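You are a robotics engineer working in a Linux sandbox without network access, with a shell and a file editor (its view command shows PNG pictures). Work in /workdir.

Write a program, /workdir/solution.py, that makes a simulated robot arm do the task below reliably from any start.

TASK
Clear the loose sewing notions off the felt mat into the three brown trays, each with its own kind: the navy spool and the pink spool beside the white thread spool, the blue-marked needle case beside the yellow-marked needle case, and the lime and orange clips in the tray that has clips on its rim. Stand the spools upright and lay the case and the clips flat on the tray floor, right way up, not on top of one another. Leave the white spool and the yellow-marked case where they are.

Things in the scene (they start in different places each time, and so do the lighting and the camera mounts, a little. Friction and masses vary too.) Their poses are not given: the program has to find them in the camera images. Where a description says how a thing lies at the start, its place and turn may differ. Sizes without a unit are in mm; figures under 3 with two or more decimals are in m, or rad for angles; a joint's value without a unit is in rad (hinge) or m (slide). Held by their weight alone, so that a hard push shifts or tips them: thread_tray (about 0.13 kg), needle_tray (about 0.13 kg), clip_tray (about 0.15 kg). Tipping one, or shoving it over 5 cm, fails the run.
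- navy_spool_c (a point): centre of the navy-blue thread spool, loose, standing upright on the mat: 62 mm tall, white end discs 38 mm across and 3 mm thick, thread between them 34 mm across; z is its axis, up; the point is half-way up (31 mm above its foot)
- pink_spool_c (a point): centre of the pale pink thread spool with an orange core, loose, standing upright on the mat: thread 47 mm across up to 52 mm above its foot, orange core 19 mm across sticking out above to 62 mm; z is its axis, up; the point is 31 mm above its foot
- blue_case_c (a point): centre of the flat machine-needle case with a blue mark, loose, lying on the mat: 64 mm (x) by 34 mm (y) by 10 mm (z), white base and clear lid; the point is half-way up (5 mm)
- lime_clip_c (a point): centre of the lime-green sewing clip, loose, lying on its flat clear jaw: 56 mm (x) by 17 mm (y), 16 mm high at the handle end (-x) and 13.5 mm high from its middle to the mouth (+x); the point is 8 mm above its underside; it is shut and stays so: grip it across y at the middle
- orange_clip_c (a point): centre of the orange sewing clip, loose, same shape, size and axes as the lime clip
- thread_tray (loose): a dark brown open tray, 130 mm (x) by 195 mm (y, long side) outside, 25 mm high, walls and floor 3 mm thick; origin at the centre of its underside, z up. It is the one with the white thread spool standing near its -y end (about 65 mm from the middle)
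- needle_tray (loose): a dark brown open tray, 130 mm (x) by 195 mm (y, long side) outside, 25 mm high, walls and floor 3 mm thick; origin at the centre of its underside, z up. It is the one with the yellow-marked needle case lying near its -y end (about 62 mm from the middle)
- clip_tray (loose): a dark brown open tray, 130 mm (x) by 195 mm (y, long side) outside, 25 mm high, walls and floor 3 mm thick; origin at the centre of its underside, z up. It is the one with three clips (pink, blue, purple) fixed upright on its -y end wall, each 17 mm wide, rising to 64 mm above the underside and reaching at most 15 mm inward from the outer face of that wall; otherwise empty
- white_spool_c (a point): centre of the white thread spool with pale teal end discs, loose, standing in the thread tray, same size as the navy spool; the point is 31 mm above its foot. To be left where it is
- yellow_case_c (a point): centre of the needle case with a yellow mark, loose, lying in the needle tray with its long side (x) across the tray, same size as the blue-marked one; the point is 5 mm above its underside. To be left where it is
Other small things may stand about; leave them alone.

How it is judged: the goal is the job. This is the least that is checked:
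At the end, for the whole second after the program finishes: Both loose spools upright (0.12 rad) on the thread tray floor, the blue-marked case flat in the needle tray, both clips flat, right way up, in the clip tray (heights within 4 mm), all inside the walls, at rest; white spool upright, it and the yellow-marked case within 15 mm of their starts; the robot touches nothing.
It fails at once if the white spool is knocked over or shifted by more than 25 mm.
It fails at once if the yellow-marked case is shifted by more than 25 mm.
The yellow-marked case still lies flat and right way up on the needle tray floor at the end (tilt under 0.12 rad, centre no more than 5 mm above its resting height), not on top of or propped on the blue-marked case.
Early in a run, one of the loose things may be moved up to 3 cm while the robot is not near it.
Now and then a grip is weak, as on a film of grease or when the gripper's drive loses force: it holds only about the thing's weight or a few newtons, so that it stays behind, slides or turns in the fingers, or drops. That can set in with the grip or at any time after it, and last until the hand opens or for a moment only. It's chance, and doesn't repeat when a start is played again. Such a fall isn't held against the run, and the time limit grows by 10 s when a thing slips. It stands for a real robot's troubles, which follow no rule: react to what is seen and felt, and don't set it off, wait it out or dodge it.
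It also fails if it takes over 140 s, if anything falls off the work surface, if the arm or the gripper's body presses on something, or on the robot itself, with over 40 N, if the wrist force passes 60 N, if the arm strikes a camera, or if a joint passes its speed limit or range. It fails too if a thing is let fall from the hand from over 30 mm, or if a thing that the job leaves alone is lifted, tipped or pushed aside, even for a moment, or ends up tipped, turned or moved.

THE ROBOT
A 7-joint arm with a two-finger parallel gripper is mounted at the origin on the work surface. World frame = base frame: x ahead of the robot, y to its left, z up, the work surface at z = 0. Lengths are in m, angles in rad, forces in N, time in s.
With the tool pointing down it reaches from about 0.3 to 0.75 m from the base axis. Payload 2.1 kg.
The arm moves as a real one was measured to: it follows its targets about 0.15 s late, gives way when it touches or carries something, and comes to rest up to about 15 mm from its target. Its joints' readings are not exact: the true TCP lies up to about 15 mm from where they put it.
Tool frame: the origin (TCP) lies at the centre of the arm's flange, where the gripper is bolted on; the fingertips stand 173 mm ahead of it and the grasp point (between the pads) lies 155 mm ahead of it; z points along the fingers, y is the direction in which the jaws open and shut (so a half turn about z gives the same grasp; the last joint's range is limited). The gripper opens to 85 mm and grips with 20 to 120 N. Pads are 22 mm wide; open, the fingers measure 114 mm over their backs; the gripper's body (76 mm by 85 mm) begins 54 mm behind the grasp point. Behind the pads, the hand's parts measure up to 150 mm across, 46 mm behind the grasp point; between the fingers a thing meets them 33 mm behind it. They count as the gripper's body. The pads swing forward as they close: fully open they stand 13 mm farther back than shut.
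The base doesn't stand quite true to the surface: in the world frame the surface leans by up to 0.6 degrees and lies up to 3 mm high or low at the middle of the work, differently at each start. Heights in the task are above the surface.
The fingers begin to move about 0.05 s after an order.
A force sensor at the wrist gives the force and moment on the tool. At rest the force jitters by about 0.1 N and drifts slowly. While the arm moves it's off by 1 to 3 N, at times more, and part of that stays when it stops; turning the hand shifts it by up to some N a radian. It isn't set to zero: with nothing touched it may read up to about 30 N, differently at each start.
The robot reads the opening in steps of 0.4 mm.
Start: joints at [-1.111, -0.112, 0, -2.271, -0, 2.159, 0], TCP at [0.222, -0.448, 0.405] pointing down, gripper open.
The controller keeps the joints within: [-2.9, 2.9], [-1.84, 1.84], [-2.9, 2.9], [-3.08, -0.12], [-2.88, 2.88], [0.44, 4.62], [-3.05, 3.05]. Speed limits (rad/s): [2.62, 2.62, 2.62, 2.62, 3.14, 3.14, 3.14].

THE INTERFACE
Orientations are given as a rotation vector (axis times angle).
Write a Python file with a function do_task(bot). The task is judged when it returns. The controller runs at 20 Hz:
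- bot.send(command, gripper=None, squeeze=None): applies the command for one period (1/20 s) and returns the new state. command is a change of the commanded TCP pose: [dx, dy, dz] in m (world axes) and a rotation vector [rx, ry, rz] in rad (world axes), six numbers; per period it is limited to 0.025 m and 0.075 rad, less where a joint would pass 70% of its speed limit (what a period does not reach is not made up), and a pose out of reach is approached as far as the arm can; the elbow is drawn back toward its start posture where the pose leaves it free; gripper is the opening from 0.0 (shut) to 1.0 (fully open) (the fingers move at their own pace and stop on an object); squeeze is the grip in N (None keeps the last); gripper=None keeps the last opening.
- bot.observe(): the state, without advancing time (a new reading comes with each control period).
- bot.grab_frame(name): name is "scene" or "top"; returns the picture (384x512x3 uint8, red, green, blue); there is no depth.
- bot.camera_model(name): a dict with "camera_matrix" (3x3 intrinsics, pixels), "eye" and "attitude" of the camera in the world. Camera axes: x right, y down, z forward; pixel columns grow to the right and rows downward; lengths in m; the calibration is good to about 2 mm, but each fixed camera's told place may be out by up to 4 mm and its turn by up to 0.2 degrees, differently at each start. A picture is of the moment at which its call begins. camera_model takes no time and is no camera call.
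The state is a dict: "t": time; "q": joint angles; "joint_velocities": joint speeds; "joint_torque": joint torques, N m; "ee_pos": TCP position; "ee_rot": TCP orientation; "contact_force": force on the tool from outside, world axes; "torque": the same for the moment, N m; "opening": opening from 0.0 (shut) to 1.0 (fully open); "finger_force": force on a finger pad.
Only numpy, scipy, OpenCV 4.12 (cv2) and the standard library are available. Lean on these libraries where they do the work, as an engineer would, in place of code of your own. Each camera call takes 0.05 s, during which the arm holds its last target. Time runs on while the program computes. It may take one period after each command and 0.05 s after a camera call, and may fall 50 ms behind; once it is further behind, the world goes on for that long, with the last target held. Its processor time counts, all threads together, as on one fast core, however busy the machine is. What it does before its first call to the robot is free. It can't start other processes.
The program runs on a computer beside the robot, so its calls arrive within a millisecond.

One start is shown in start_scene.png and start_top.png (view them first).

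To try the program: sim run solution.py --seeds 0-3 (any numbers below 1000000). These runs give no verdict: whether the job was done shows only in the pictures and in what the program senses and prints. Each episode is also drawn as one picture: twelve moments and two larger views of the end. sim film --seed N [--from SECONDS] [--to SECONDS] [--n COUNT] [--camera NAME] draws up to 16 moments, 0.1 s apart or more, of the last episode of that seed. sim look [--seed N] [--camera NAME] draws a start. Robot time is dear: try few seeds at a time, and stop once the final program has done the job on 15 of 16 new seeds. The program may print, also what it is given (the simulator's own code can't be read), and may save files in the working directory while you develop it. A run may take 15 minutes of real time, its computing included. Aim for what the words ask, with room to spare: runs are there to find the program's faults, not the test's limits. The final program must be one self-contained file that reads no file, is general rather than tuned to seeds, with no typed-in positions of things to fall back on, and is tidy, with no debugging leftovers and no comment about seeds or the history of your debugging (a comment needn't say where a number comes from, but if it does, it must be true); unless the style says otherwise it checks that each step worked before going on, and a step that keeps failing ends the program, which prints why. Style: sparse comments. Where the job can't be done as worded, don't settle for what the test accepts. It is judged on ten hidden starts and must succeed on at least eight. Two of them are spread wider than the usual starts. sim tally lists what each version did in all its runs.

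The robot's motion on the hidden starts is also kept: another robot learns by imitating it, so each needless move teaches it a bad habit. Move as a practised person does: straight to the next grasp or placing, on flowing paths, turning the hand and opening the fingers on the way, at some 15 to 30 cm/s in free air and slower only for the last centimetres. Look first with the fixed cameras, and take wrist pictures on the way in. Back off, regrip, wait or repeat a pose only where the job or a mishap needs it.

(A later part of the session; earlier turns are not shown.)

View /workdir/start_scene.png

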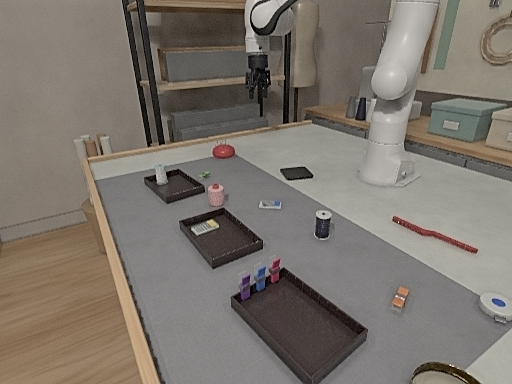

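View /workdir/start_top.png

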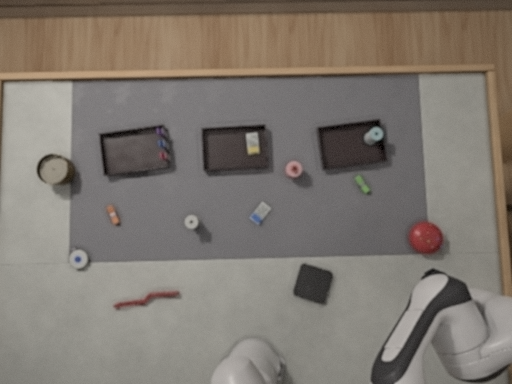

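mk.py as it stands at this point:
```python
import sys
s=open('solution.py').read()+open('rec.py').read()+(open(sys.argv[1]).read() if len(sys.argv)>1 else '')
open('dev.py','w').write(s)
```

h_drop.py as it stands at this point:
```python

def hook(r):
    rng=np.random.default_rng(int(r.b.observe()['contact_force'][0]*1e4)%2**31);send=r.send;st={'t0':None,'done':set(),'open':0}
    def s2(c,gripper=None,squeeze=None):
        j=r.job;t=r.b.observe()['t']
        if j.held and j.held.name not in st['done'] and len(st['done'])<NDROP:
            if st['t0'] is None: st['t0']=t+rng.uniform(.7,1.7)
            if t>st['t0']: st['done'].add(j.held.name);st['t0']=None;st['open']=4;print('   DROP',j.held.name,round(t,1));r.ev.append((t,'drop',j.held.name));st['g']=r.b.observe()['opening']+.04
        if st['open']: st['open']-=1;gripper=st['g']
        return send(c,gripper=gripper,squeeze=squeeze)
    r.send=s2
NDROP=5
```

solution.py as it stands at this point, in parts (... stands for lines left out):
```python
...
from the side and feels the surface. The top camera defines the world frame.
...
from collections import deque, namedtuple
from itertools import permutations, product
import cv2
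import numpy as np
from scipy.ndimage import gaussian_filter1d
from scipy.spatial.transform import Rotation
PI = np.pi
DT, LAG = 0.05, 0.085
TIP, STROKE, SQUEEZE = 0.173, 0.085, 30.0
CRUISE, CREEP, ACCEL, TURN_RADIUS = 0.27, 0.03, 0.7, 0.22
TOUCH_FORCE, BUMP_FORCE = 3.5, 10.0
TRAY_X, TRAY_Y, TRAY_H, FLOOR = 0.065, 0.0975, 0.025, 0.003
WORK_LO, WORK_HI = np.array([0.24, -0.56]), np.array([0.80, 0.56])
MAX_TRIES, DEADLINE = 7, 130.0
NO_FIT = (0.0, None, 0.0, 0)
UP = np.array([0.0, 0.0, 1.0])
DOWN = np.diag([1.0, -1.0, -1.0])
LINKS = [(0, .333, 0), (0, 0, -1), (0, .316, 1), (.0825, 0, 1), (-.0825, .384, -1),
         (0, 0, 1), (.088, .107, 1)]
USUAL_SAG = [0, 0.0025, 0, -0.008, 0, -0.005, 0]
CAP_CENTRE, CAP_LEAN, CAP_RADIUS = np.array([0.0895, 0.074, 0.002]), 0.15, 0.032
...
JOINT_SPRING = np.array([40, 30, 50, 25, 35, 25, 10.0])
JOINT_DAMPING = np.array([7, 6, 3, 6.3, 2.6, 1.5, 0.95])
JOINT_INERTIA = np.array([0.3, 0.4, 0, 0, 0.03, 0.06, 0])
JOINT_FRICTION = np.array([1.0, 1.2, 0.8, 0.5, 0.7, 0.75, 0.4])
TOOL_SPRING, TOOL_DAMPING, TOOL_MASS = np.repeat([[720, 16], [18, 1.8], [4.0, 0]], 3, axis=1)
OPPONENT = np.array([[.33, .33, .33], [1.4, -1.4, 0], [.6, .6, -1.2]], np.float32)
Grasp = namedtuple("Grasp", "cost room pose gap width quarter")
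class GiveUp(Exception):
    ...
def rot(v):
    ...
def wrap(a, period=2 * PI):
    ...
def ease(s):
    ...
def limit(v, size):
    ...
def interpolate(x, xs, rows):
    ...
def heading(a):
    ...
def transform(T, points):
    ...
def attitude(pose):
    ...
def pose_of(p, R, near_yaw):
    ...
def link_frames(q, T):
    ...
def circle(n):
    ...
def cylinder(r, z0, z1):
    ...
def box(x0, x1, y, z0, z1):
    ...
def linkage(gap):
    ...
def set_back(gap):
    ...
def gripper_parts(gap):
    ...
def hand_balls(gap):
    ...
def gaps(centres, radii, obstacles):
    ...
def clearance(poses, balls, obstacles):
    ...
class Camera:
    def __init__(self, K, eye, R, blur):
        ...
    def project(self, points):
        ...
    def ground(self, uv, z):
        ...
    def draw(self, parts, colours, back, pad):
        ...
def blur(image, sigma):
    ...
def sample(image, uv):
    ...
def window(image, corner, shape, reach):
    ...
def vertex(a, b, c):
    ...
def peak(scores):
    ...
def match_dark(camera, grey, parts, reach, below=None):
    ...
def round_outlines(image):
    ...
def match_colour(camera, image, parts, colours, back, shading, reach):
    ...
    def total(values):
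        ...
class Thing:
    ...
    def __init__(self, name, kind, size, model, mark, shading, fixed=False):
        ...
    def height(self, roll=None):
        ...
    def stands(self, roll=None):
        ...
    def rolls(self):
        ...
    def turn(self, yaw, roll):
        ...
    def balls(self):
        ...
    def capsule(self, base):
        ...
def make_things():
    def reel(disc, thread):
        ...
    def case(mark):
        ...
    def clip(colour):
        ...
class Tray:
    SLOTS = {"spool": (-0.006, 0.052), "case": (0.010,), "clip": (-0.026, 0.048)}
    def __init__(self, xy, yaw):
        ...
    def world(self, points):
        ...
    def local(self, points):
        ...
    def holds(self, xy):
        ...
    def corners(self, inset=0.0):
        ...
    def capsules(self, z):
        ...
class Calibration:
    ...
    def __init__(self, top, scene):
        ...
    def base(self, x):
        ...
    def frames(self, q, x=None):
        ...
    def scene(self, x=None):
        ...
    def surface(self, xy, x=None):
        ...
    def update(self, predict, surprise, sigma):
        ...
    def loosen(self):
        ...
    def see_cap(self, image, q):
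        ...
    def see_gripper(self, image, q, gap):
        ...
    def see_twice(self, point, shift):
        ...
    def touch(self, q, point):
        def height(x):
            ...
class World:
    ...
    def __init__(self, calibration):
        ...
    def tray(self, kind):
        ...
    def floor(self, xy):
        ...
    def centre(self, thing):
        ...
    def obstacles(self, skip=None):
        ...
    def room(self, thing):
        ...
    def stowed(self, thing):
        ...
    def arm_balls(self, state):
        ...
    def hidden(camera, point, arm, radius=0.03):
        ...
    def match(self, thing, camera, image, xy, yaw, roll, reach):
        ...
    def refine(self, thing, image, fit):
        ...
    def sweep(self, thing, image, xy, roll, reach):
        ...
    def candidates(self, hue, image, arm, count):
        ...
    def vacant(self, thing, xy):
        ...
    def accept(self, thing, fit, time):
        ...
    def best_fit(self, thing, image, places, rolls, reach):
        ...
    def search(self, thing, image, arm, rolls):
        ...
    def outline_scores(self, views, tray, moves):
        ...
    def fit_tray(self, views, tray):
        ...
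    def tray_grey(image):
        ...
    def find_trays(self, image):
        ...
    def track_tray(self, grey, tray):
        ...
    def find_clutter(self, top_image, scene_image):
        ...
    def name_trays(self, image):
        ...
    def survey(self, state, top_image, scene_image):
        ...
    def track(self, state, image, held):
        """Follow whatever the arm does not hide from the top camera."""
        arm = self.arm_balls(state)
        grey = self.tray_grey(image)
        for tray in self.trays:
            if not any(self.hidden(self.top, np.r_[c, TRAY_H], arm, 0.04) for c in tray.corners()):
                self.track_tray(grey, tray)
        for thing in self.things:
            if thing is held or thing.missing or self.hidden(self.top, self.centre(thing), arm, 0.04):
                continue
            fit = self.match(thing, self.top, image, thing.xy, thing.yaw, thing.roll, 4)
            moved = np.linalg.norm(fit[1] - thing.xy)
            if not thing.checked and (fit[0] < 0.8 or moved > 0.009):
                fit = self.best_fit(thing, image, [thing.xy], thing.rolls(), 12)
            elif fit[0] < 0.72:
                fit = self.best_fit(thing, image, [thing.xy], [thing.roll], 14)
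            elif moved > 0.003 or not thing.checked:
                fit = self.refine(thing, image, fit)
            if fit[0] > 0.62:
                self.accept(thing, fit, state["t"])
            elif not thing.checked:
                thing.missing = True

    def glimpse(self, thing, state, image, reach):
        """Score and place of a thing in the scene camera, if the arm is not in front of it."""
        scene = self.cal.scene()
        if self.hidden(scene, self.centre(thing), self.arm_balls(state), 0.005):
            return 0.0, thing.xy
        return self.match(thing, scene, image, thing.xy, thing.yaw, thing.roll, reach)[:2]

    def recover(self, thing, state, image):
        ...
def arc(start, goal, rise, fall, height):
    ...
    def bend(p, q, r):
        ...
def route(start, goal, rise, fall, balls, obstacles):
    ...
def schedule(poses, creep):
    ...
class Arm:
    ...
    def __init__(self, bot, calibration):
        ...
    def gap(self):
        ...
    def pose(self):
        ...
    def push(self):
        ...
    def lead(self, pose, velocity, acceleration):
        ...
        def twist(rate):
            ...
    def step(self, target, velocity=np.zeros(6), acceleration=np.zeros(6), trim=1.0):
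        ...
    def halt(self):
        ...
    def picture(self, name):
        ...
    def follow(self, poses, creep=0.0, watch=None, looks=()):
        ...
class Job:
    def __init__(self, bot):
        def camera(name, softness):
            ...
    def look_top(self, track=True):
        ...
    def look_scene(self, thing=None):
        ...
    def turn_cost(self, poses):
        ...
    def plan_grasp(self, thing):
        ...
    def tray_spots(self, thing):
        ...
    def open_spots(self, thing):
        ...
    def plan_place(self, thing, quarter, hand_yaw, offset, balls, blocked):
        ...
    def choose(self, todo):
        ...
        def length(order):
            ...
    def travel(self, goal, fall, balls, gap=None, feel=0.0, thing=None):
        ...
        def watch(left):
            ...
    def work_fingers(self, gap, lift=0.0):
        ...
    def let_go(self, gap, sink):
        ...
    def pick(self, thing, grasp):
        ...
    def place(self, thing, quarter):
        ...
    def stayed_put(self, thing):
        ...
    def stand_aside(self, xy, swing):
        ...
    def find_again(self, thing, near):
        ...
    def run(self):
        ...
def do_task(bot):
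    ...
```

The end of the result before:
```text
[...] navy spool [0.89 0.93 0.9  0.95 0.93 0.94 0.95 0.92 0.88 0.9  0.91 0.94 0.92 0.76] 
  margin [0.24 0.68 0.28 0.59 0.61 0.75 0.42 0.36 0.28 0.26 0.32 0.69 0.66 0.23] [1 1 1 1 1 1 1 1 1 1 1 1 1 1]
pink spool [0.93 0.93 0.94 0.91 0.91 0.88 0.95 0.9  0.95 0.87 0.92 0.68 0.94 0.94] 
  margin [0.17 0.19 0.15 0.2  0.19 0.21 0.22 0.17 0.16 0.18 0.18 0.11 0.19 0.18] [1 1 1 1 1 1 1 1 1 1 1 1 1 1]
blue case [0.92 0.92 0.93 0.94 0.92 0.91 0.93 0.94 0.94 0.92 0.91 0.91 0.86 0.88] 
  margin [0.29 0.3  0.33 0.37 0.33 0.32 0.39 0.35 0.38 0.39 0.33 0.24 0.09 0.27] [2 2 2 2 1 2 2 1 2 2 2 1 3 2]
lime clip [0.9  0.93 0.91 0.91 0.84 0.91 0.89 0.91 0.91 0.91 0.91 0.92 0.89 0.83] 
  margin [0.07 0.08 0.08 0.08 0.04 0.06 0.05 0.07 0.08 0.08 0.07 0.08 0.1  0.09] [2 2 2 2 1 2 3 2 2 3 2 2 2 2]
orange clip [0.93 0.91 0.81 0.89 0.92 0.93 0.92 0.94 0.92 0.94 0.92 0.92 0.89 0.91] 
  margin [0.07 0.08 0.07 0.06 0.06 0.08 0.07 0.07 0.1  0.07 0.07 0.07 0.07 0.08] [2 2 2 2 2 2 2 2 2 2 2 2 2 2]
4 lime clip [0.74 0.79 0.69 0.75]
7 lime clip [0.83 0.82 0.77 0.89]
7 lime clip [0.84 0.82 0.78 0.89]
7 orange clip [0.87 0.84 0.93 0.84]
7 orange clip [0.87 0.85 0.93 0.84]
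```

```bash
cd /workdir; cat > p.py <<'E'
exec(open('p1.py').read())
rep("""            if not thing.checked and (fit[0] < 0.8 or moved > 0.009):
""","""            if not thing.checked and (fit[0] < 0.8 or moved > 0.009 or self.rival(thing, image, fit) > fit[0]):
""")
rep("    def glimpse(",'''    def rival(self, thing, image, fit):
        """The best score of a clip resting in some other way at the same place."""
        _, xy, yaw, roll = fit
        others = product(set(thing.rolls()) - {roll}, (0, PI)) if thing.kind == "clip" else ()
        return max((self.match(thing, self.top, image, xy, yaw + d, r, 3)[0] for r, d in others), default=0.0)

    def glimpse(''')
s=s.replace("far_joint","wrist_xy")
open('solution.py','w').write(s)
E
python3 p.py; wc -l solution.py; grep -n "^def \|^class \|    def " solution.py | awk '{print $2,$3}' | sed 's/(.*//' | sort | uniq -d; sed -i "s/\['opening'\]+.04/['opening']+.1/; s/uniform(.7,1.7)/uniform(.9,1.5)/;s/\['open'\]=4/['open']=3/" h_drop.py; python3 mk.py h_drop.py; sim run dev.py --seeds 8-9
```

```text
1168 solution.py
def __init__
def height
seed 8: ran (22.42 s, 3.97 s of it while the program computed)
  peaks (forces smoothed over 0.04 s; joint_speed as a share of its limit): {'wrist_N': 18.13, 'joint_speed': 0.41}
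  printed:
       1.2 saw navy spool score 0.86 roll 0 moved [16.8  4.8] turned 0.00
       travel None [16.4  5.3  0.3  2.6  0.4 -2.3]
    3.1 pick navy spool True roll 0 gap 33.5 err [-0.3  0.4] z 16.9
       DROP navy spool 4.4
       travel lost [-14.5   0.1  57.1  -2.6   3.2   7.2]
    the navy spool slipped out of the fingers
    5.1 place navy spool False
       7.3 saw navy spool score 0.88 roll 0 moved [-104.6   -5.7] turned 0.00
       travel contact [-0.3 -0.5 -1.4  1.7 -0.2 -5.3]
    9.5 pick blue case True roll 0 gap 32.8 err [ 1.7 -1.1] z 0.4
       DROP blue case 10.5
       travel lost [ -7.5 -28.4  49.9   2.2   2.2 -45.7]
    the blue case slipped out of the fingers
    11.1 place blue case False
       13.2 saw yellow case score 0.66 roll 0 moved [-22.5   1.5] turned -0.36
    stopped: the blue case cannot be found
seed 9: ran (95.95 s, 3.2 s of it while the program computed)
  peaks (forces smoothed over 0.04 s; joint_speed as a share of its limit): {'wrist_N': 20.24, 'joint_speed': 0.69}
  printed:
       1.7 saw pink spool score 0.86 roll 0 moved [-13.3  19.6] turned 0.00
       travel contact [-0.1  0.5 -2.  -0.4  0.4 -1.7]
    3.5 pick blue case True roll 0 gap 32.8 err [ 0.5 14.4] z -0.0
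       DROP blue case 4.9
       travel lost [ -34.9 -127.3   54.5    1.6   -5.9 -434.2]
    the blue case slipped out of the fingers
    5.6 place blue case False
       7.6 saw blue case score 0.89 roll 0 moved [  4.8 -41.3] turned 0.70
       travel None [-0.8 -0.1  0.7 -1.5  2.2  0.2]
    9.8 pick navy spool True roll 0 gap 33.5 err [-0.6 -0.6] z 17.6
       DROP navy spool 11.0
       travel lost [-11.1 -11.7  67.5  -8.2  -0.4  66.4]
    the navy spool slipped out of the fingers
    11.8 place navy spool False
       13.9 saw navy spool score 0.70 roll 0 moved [-237.7  154.7] turned 0.00
       travel None [ 0.5 -0.8  1.1 -3.7 -2.   4.8]
    the fingers missed the navy spool
    18.3 pick navy spool False roll 0 gap 68.1 err [ 0.2 -0.3] z 17.8
       22.3 saw navy spool score 0.75 roll 0 moved [209.   74.7] turned 0.00
       travel contact [ 0.3 -0.7 -1.7 -1.4 -0.  -1.7]
    24.7 pick orange clip True roll 0 gap 16.0 err [ 3.  -0.4] z 1.0
       DROP orange clip 26.0
       travel lost [-4.1  6.5 39.9  0.7  0.1 -2.2]
    the orange clip slipped out of the fingers
    26.7 place orange clip False
       29.1 saw orange clip score 0.89 roll 0 moved [-28.   78.5] turned 0.20
       travel contact [-0.4 -0.4 -2.3 -2.2  0.6  4.2]
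    31.8 pick lime clip True roll 0 gap 16.0 err [ 2.2 -1. ] z 0.7
       DROP lime clip 33.3
       travel contact [-0.6 -0.2  5.8 -0.8 -0.8  1.7]
    33.9 place lime clip True
       travel contact [ 0.3  0.2 -1.3  6.7 -2.  -8.2]
    37.6 pick blue case True roll 0 gap 32.8 err [1.7 3.6] z 0.8
       38.5 saw lime clip score 0.92 roll 0 moved [0.3 1. ] turned -0.01
       travel contact [-0.2  0.5 -3.8  3.   1.  -4.2]
    40.2 place blue case True
       41.2 saw blue case score 0.93 roll 0 moved [-2.   1.4] turned -0.01
       travel None [-0.2  0.2  1.7  1.3  1.8  2.2]
    43.1 pick pink spool True roll 0 gap 46.0 err [ 0.1 -0.1] z 17.2
       DROP pink spool 44.5
       travel lost [ -3.5  -2.8  42.2   6.7   2.6 -25.3]
    the pink spool slipped out of the fingers
    45.2 place pink spool False
       47.6 saw pink spool score 0.89 roll 1 moved [10.2 -2.6] turned -1.51
       travel None [-1.9  0.1  0.4  1.   6.3  0.1]
    51.5 pick pink spool True roll 1 gap 46.0 err [-1.3 -0.1] z 3.7
       travel contact [ 1.1  0.3 -1.5  0.5 -2.5  4.5]
    53.6 place pink spool True
       travel None [-2.3 -0.7  0.2  3.1  4.5 -1.1]
    56.1 pick pink spool True roll 1 gap 46.0 err [-13.2  -0.3] z 11.5
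       travel contact [-0.1  0.1 -5.4  3.3 -1.2 -2.2]
    59.4 place pink spool True
       travel contact [ -0.1  -5.9  35.7  25.4 -11.9   7.6]
    the fingers met something above the navy spool
    61.2 pick navy spool False roll 0 gap 68.1 err [-0.4 -6.1] z 52.4
       63.9 saw pink spool score 0.88 roll 0 moved [1.1 3.2] turned 0.00
       65.6 saw navy spool score 0.75 roll 0 moved [  29.4 -462.8] turned 0.00
       travel contact [ 0.6 -0.3 -2.  -1.5 -1.6  0. ]
    68.5 pick blue case True roll 0 gap 33.1 err [3.6 1.2] z -0.6
       travel contact [-1.3 -0.3 -2.   0.9  2.  -0.2]
    70.4 place blue case True
       70.8 saw yellow case score 0.94 roll 0 moved [ 1.9 11.6] turned -0.02
       travel None [-0.2  0.3  2.  -1.   0.3 -3.2]
    the fingers missed the navy spool
    73.4 pick navy spool False roll 0 gap 68.1 err [-0.4 -0.4] z 18.2
       75.7 saw blue case score 0.94 roll 0 moved [2.3 0.1] turned -0.00
       75.7 saw navy spool score 0.75 roll 0 moved [12.6 34.2] turned 0.00
       travel None [-1.4 -0.5  0.6  0.7  4.1  2.2]
    the fingers missed the navy spool
    79.5 pick navy spool False roll 0 gap 68.1 err [-0.7 -0. ] z 17.7
       81.8 saw navy spool score 0.67 roll 0 moved [ -4.  -93.1] turned 0.00
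       travel None [-1.6  0.6  0.5 -1.1  1.7 -1.9]
    the fingers missed the navy spool
    86.0 pick navy spool False roll 0 gap 68.1 err [-0.4  0.4] z 17.3
       88.2 saw navy spool score 0.75 roll 0 moved [ 4.5 92.8] turned 0.00
       travel None [-0.4 -1.4  0.2 -6.1  0.2  2.2]
    the fingers missed the navy spool
    92.0 pick navy spool False roll 0 gap 68.1 err [-0.1 -0.2] z 17.3
       94.3 saw navy spool score 0.67 roll 0 moved [ -4.1 -93.2] turned 0.00
    stopped: the navy spool is not in its tray after 7 tries
seed 8 drawn, picture: /workdir/pics/film_25_8.png
seed 9 drawn, picture: /workdir/pics/film_25_9.png
2 run
```

View /workdir/pics/film_25_8.png

View /workdir/pics/film_25_9.png

```bash
cd /workdir; grep -n "^def \|^class \|    def " solution.py | cut -c1-60 | paste - - -
```

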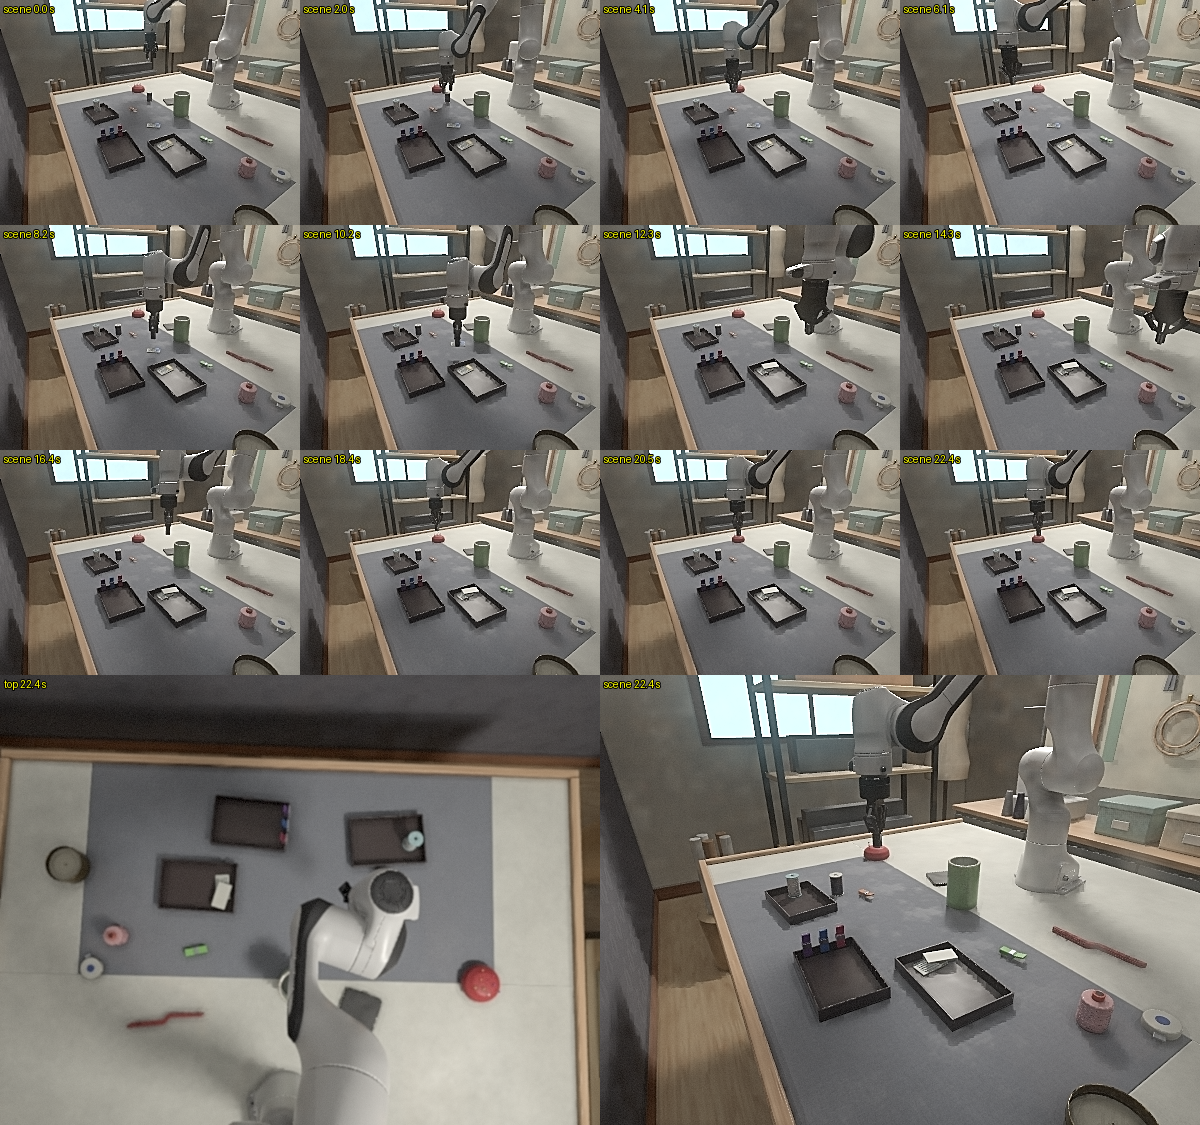

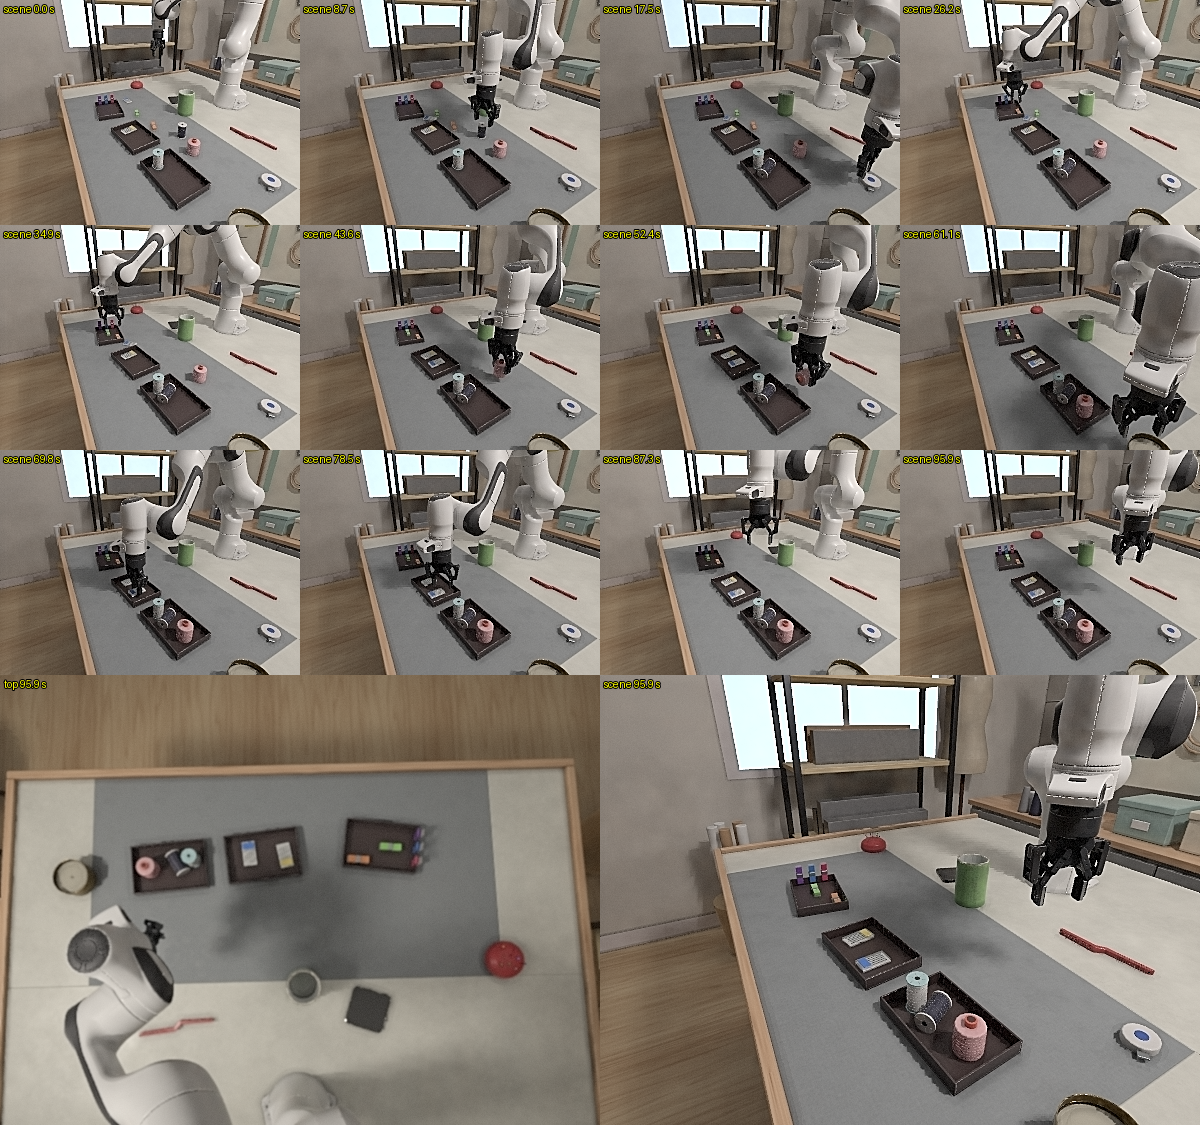

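```text
44:class GiveUp(Exception):	50:def rot(v):	54:def wrap(a, period=2 * PI):
58:def ease(s):	63:def limit(v, size):	67:def interpolate(x, xs, rows):
71:def heading(a):	75:def transform(T, points):	79:def attitude(pose):
83:def pose_of(p, R, near_yaw):	90:def link_frames(q, T):	100:def circle(n):
104:def cylinder(r, z0, z1):	108:def box(x0, x1, y, z0, z1):	112:def linkage(gap):
121:def set_back(gap):	126:def gripper_parts(gap):	138:def hand_balls(gap):
149:def gaps(centres, radii, obstacles):	159:def clearance(poses, balls, obstacles):	168:class Camera:
169:    def __init__(self, K, eye, R, blur):	172:    def project(self, points):	176:    def ground(self, uv, z):
180:    def draw(self, parts, colours, back, pad):	195:def blur(image, sigma):	199:def sample(image, uv):
205:def window(image, corner, shape, reach):	211:def vertex(a, b, c):	216:def peak(scores):
224:def match_dark(camera, grey, parts, reach, below=None):	234:def round_outlines(image):	252:def match_colour(camera, image, parts, colours, back, sh
265:    def total(values):	274:class Thing:	277:    def __init__(self, name, kind, size, model, mark, sh
286:    def height(self, roll=None):	289:    def stands(self, roll=None):	292:    def rolls(self):
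295:    def turn(self, yaw, roll):	298:    def balls(self):	306:    def capsule(self, base):
312:def make_things():	313:    def reel(disc, thread):	318:    def case(mark):
321:    def clip(colour):	343:class Tray:	346:    def __init__(self, xy, yaw):
349:    def world(self, points):	352:    def local(self, points):	355:    def holds(self, xy):
358:    def corners(self, inset=0.0):	361:    def capsules(self, z):	369:class Calibration:
372:    def __init__(self, top, scene):	377:    def base(self, x):	383:    def frames(self, q, x=None):
387:    def scene(self, x=None):	392:    def surface(self, xy, x=None):	397:    def update(self, predict, surprise, sigma):
407:    def loosen(self):	410:    def see_cap(self, image, q):	421:    def see_gripper(self, image, q, gap):
430:    def see_twice(self, point, shift):	436:    def touch(self, q, point):	437:        def height(x):
444:class World:	447:    def __init__(self, calibration):	453:    def tray(self, kind):
456:    def floor(self, xy):	459:    def centre(self, thing):	462:    def obstacles(self, skip=None):
467:    def room(self, thing):	472:    def stowed(self, thing):	476:    def arm_balls(self, state):
487:    def hidden(camera, point, arm, radius=0.03):	494:    def match(self, thing, camera, image, xy, yaw, roll,	503:    def refine(self, thing, image, fit):
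512:    def sweep(self, thing, image, xy, roll, reach):	517:    def candidates(self, hue, image, arm, count):	537:    def vacant(self, thing, xy):
540:    def accept(self, thing, fit, time):	544:    def best_fit(self, thing, image, places, rolls, reac	555:    def search(self, thing, image, arm, rolls):
561:    def outline_scores(self, views, tray, moves):	577:    def fit_tray(self, views, tray):	585:    def tray_grey(image):
590:    def find_trays(self, image):	613:    def track_tray(self, grey, tray):	619:    def find_clutter(self, top_image, scene_image):
643:    def name_trays(self, image):	657:    def survey(self, state, top_image, scene_image):	678:    def track(self, state, image, held):
701:    def rival(self, thing, image, fit):	707:    def glimpse(self, thing, state, image, reach):	714:    def recover(self, thing, state, image):
726:def arc(start, goal, rise, fall, height):	733:    def bend(p, q, r):	743:def route(start, goal, rise, fall, balls, obstacles):
755:def schedule(poses, creep):	778:class Arm:	781:    def __init__(self, bot, calibration):
793:    def gap(self):	796:    def pose(self):	800:    def push(self):
805:    def lead(self, pose, velocity, acceleration):	812:        def twist(rate):	822:    def step(self, target, velocity=np.zeros(6), acceler
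840:    def halt(self):	844:    def picture(self, name):	850:    def follow(self, poses, creep=0.0, watch=None, looks
880:class Job:	881:    def __init__(self, bot):	882:        def camera(name, softness):
891:    def look_top(self, track=True):	898:    def look_scene(self, thing=None):	909:    def turn_cost(self, poses):
917:    def plan_grasp(self, thing):	949:    def tray_spots(self, thing):	956:    def open_spots(self, thing):
965:    def plan_place(self, thing, quarter, hand_yaw, offse	989:    def choose(self, todo):	995:        def length(order):
1001:    def travel(self, goal, fall, balls, gap=None, feel=	1011:        def watch(left):	1027:    def work_fingers(self, gap, lift=0.0):
1037:    def let_go(self, gap, sink):	1045:    def pick(self, thing, grasp):	1075:    def place(self, thing, quarter):
1110:    def stayed_put(self, thing):	1117:    def stand_aside(self, xy, swing):	1126:    def find_again(self, thing, near):
1136:    def run(self):	1162:def do_task(bot):
```

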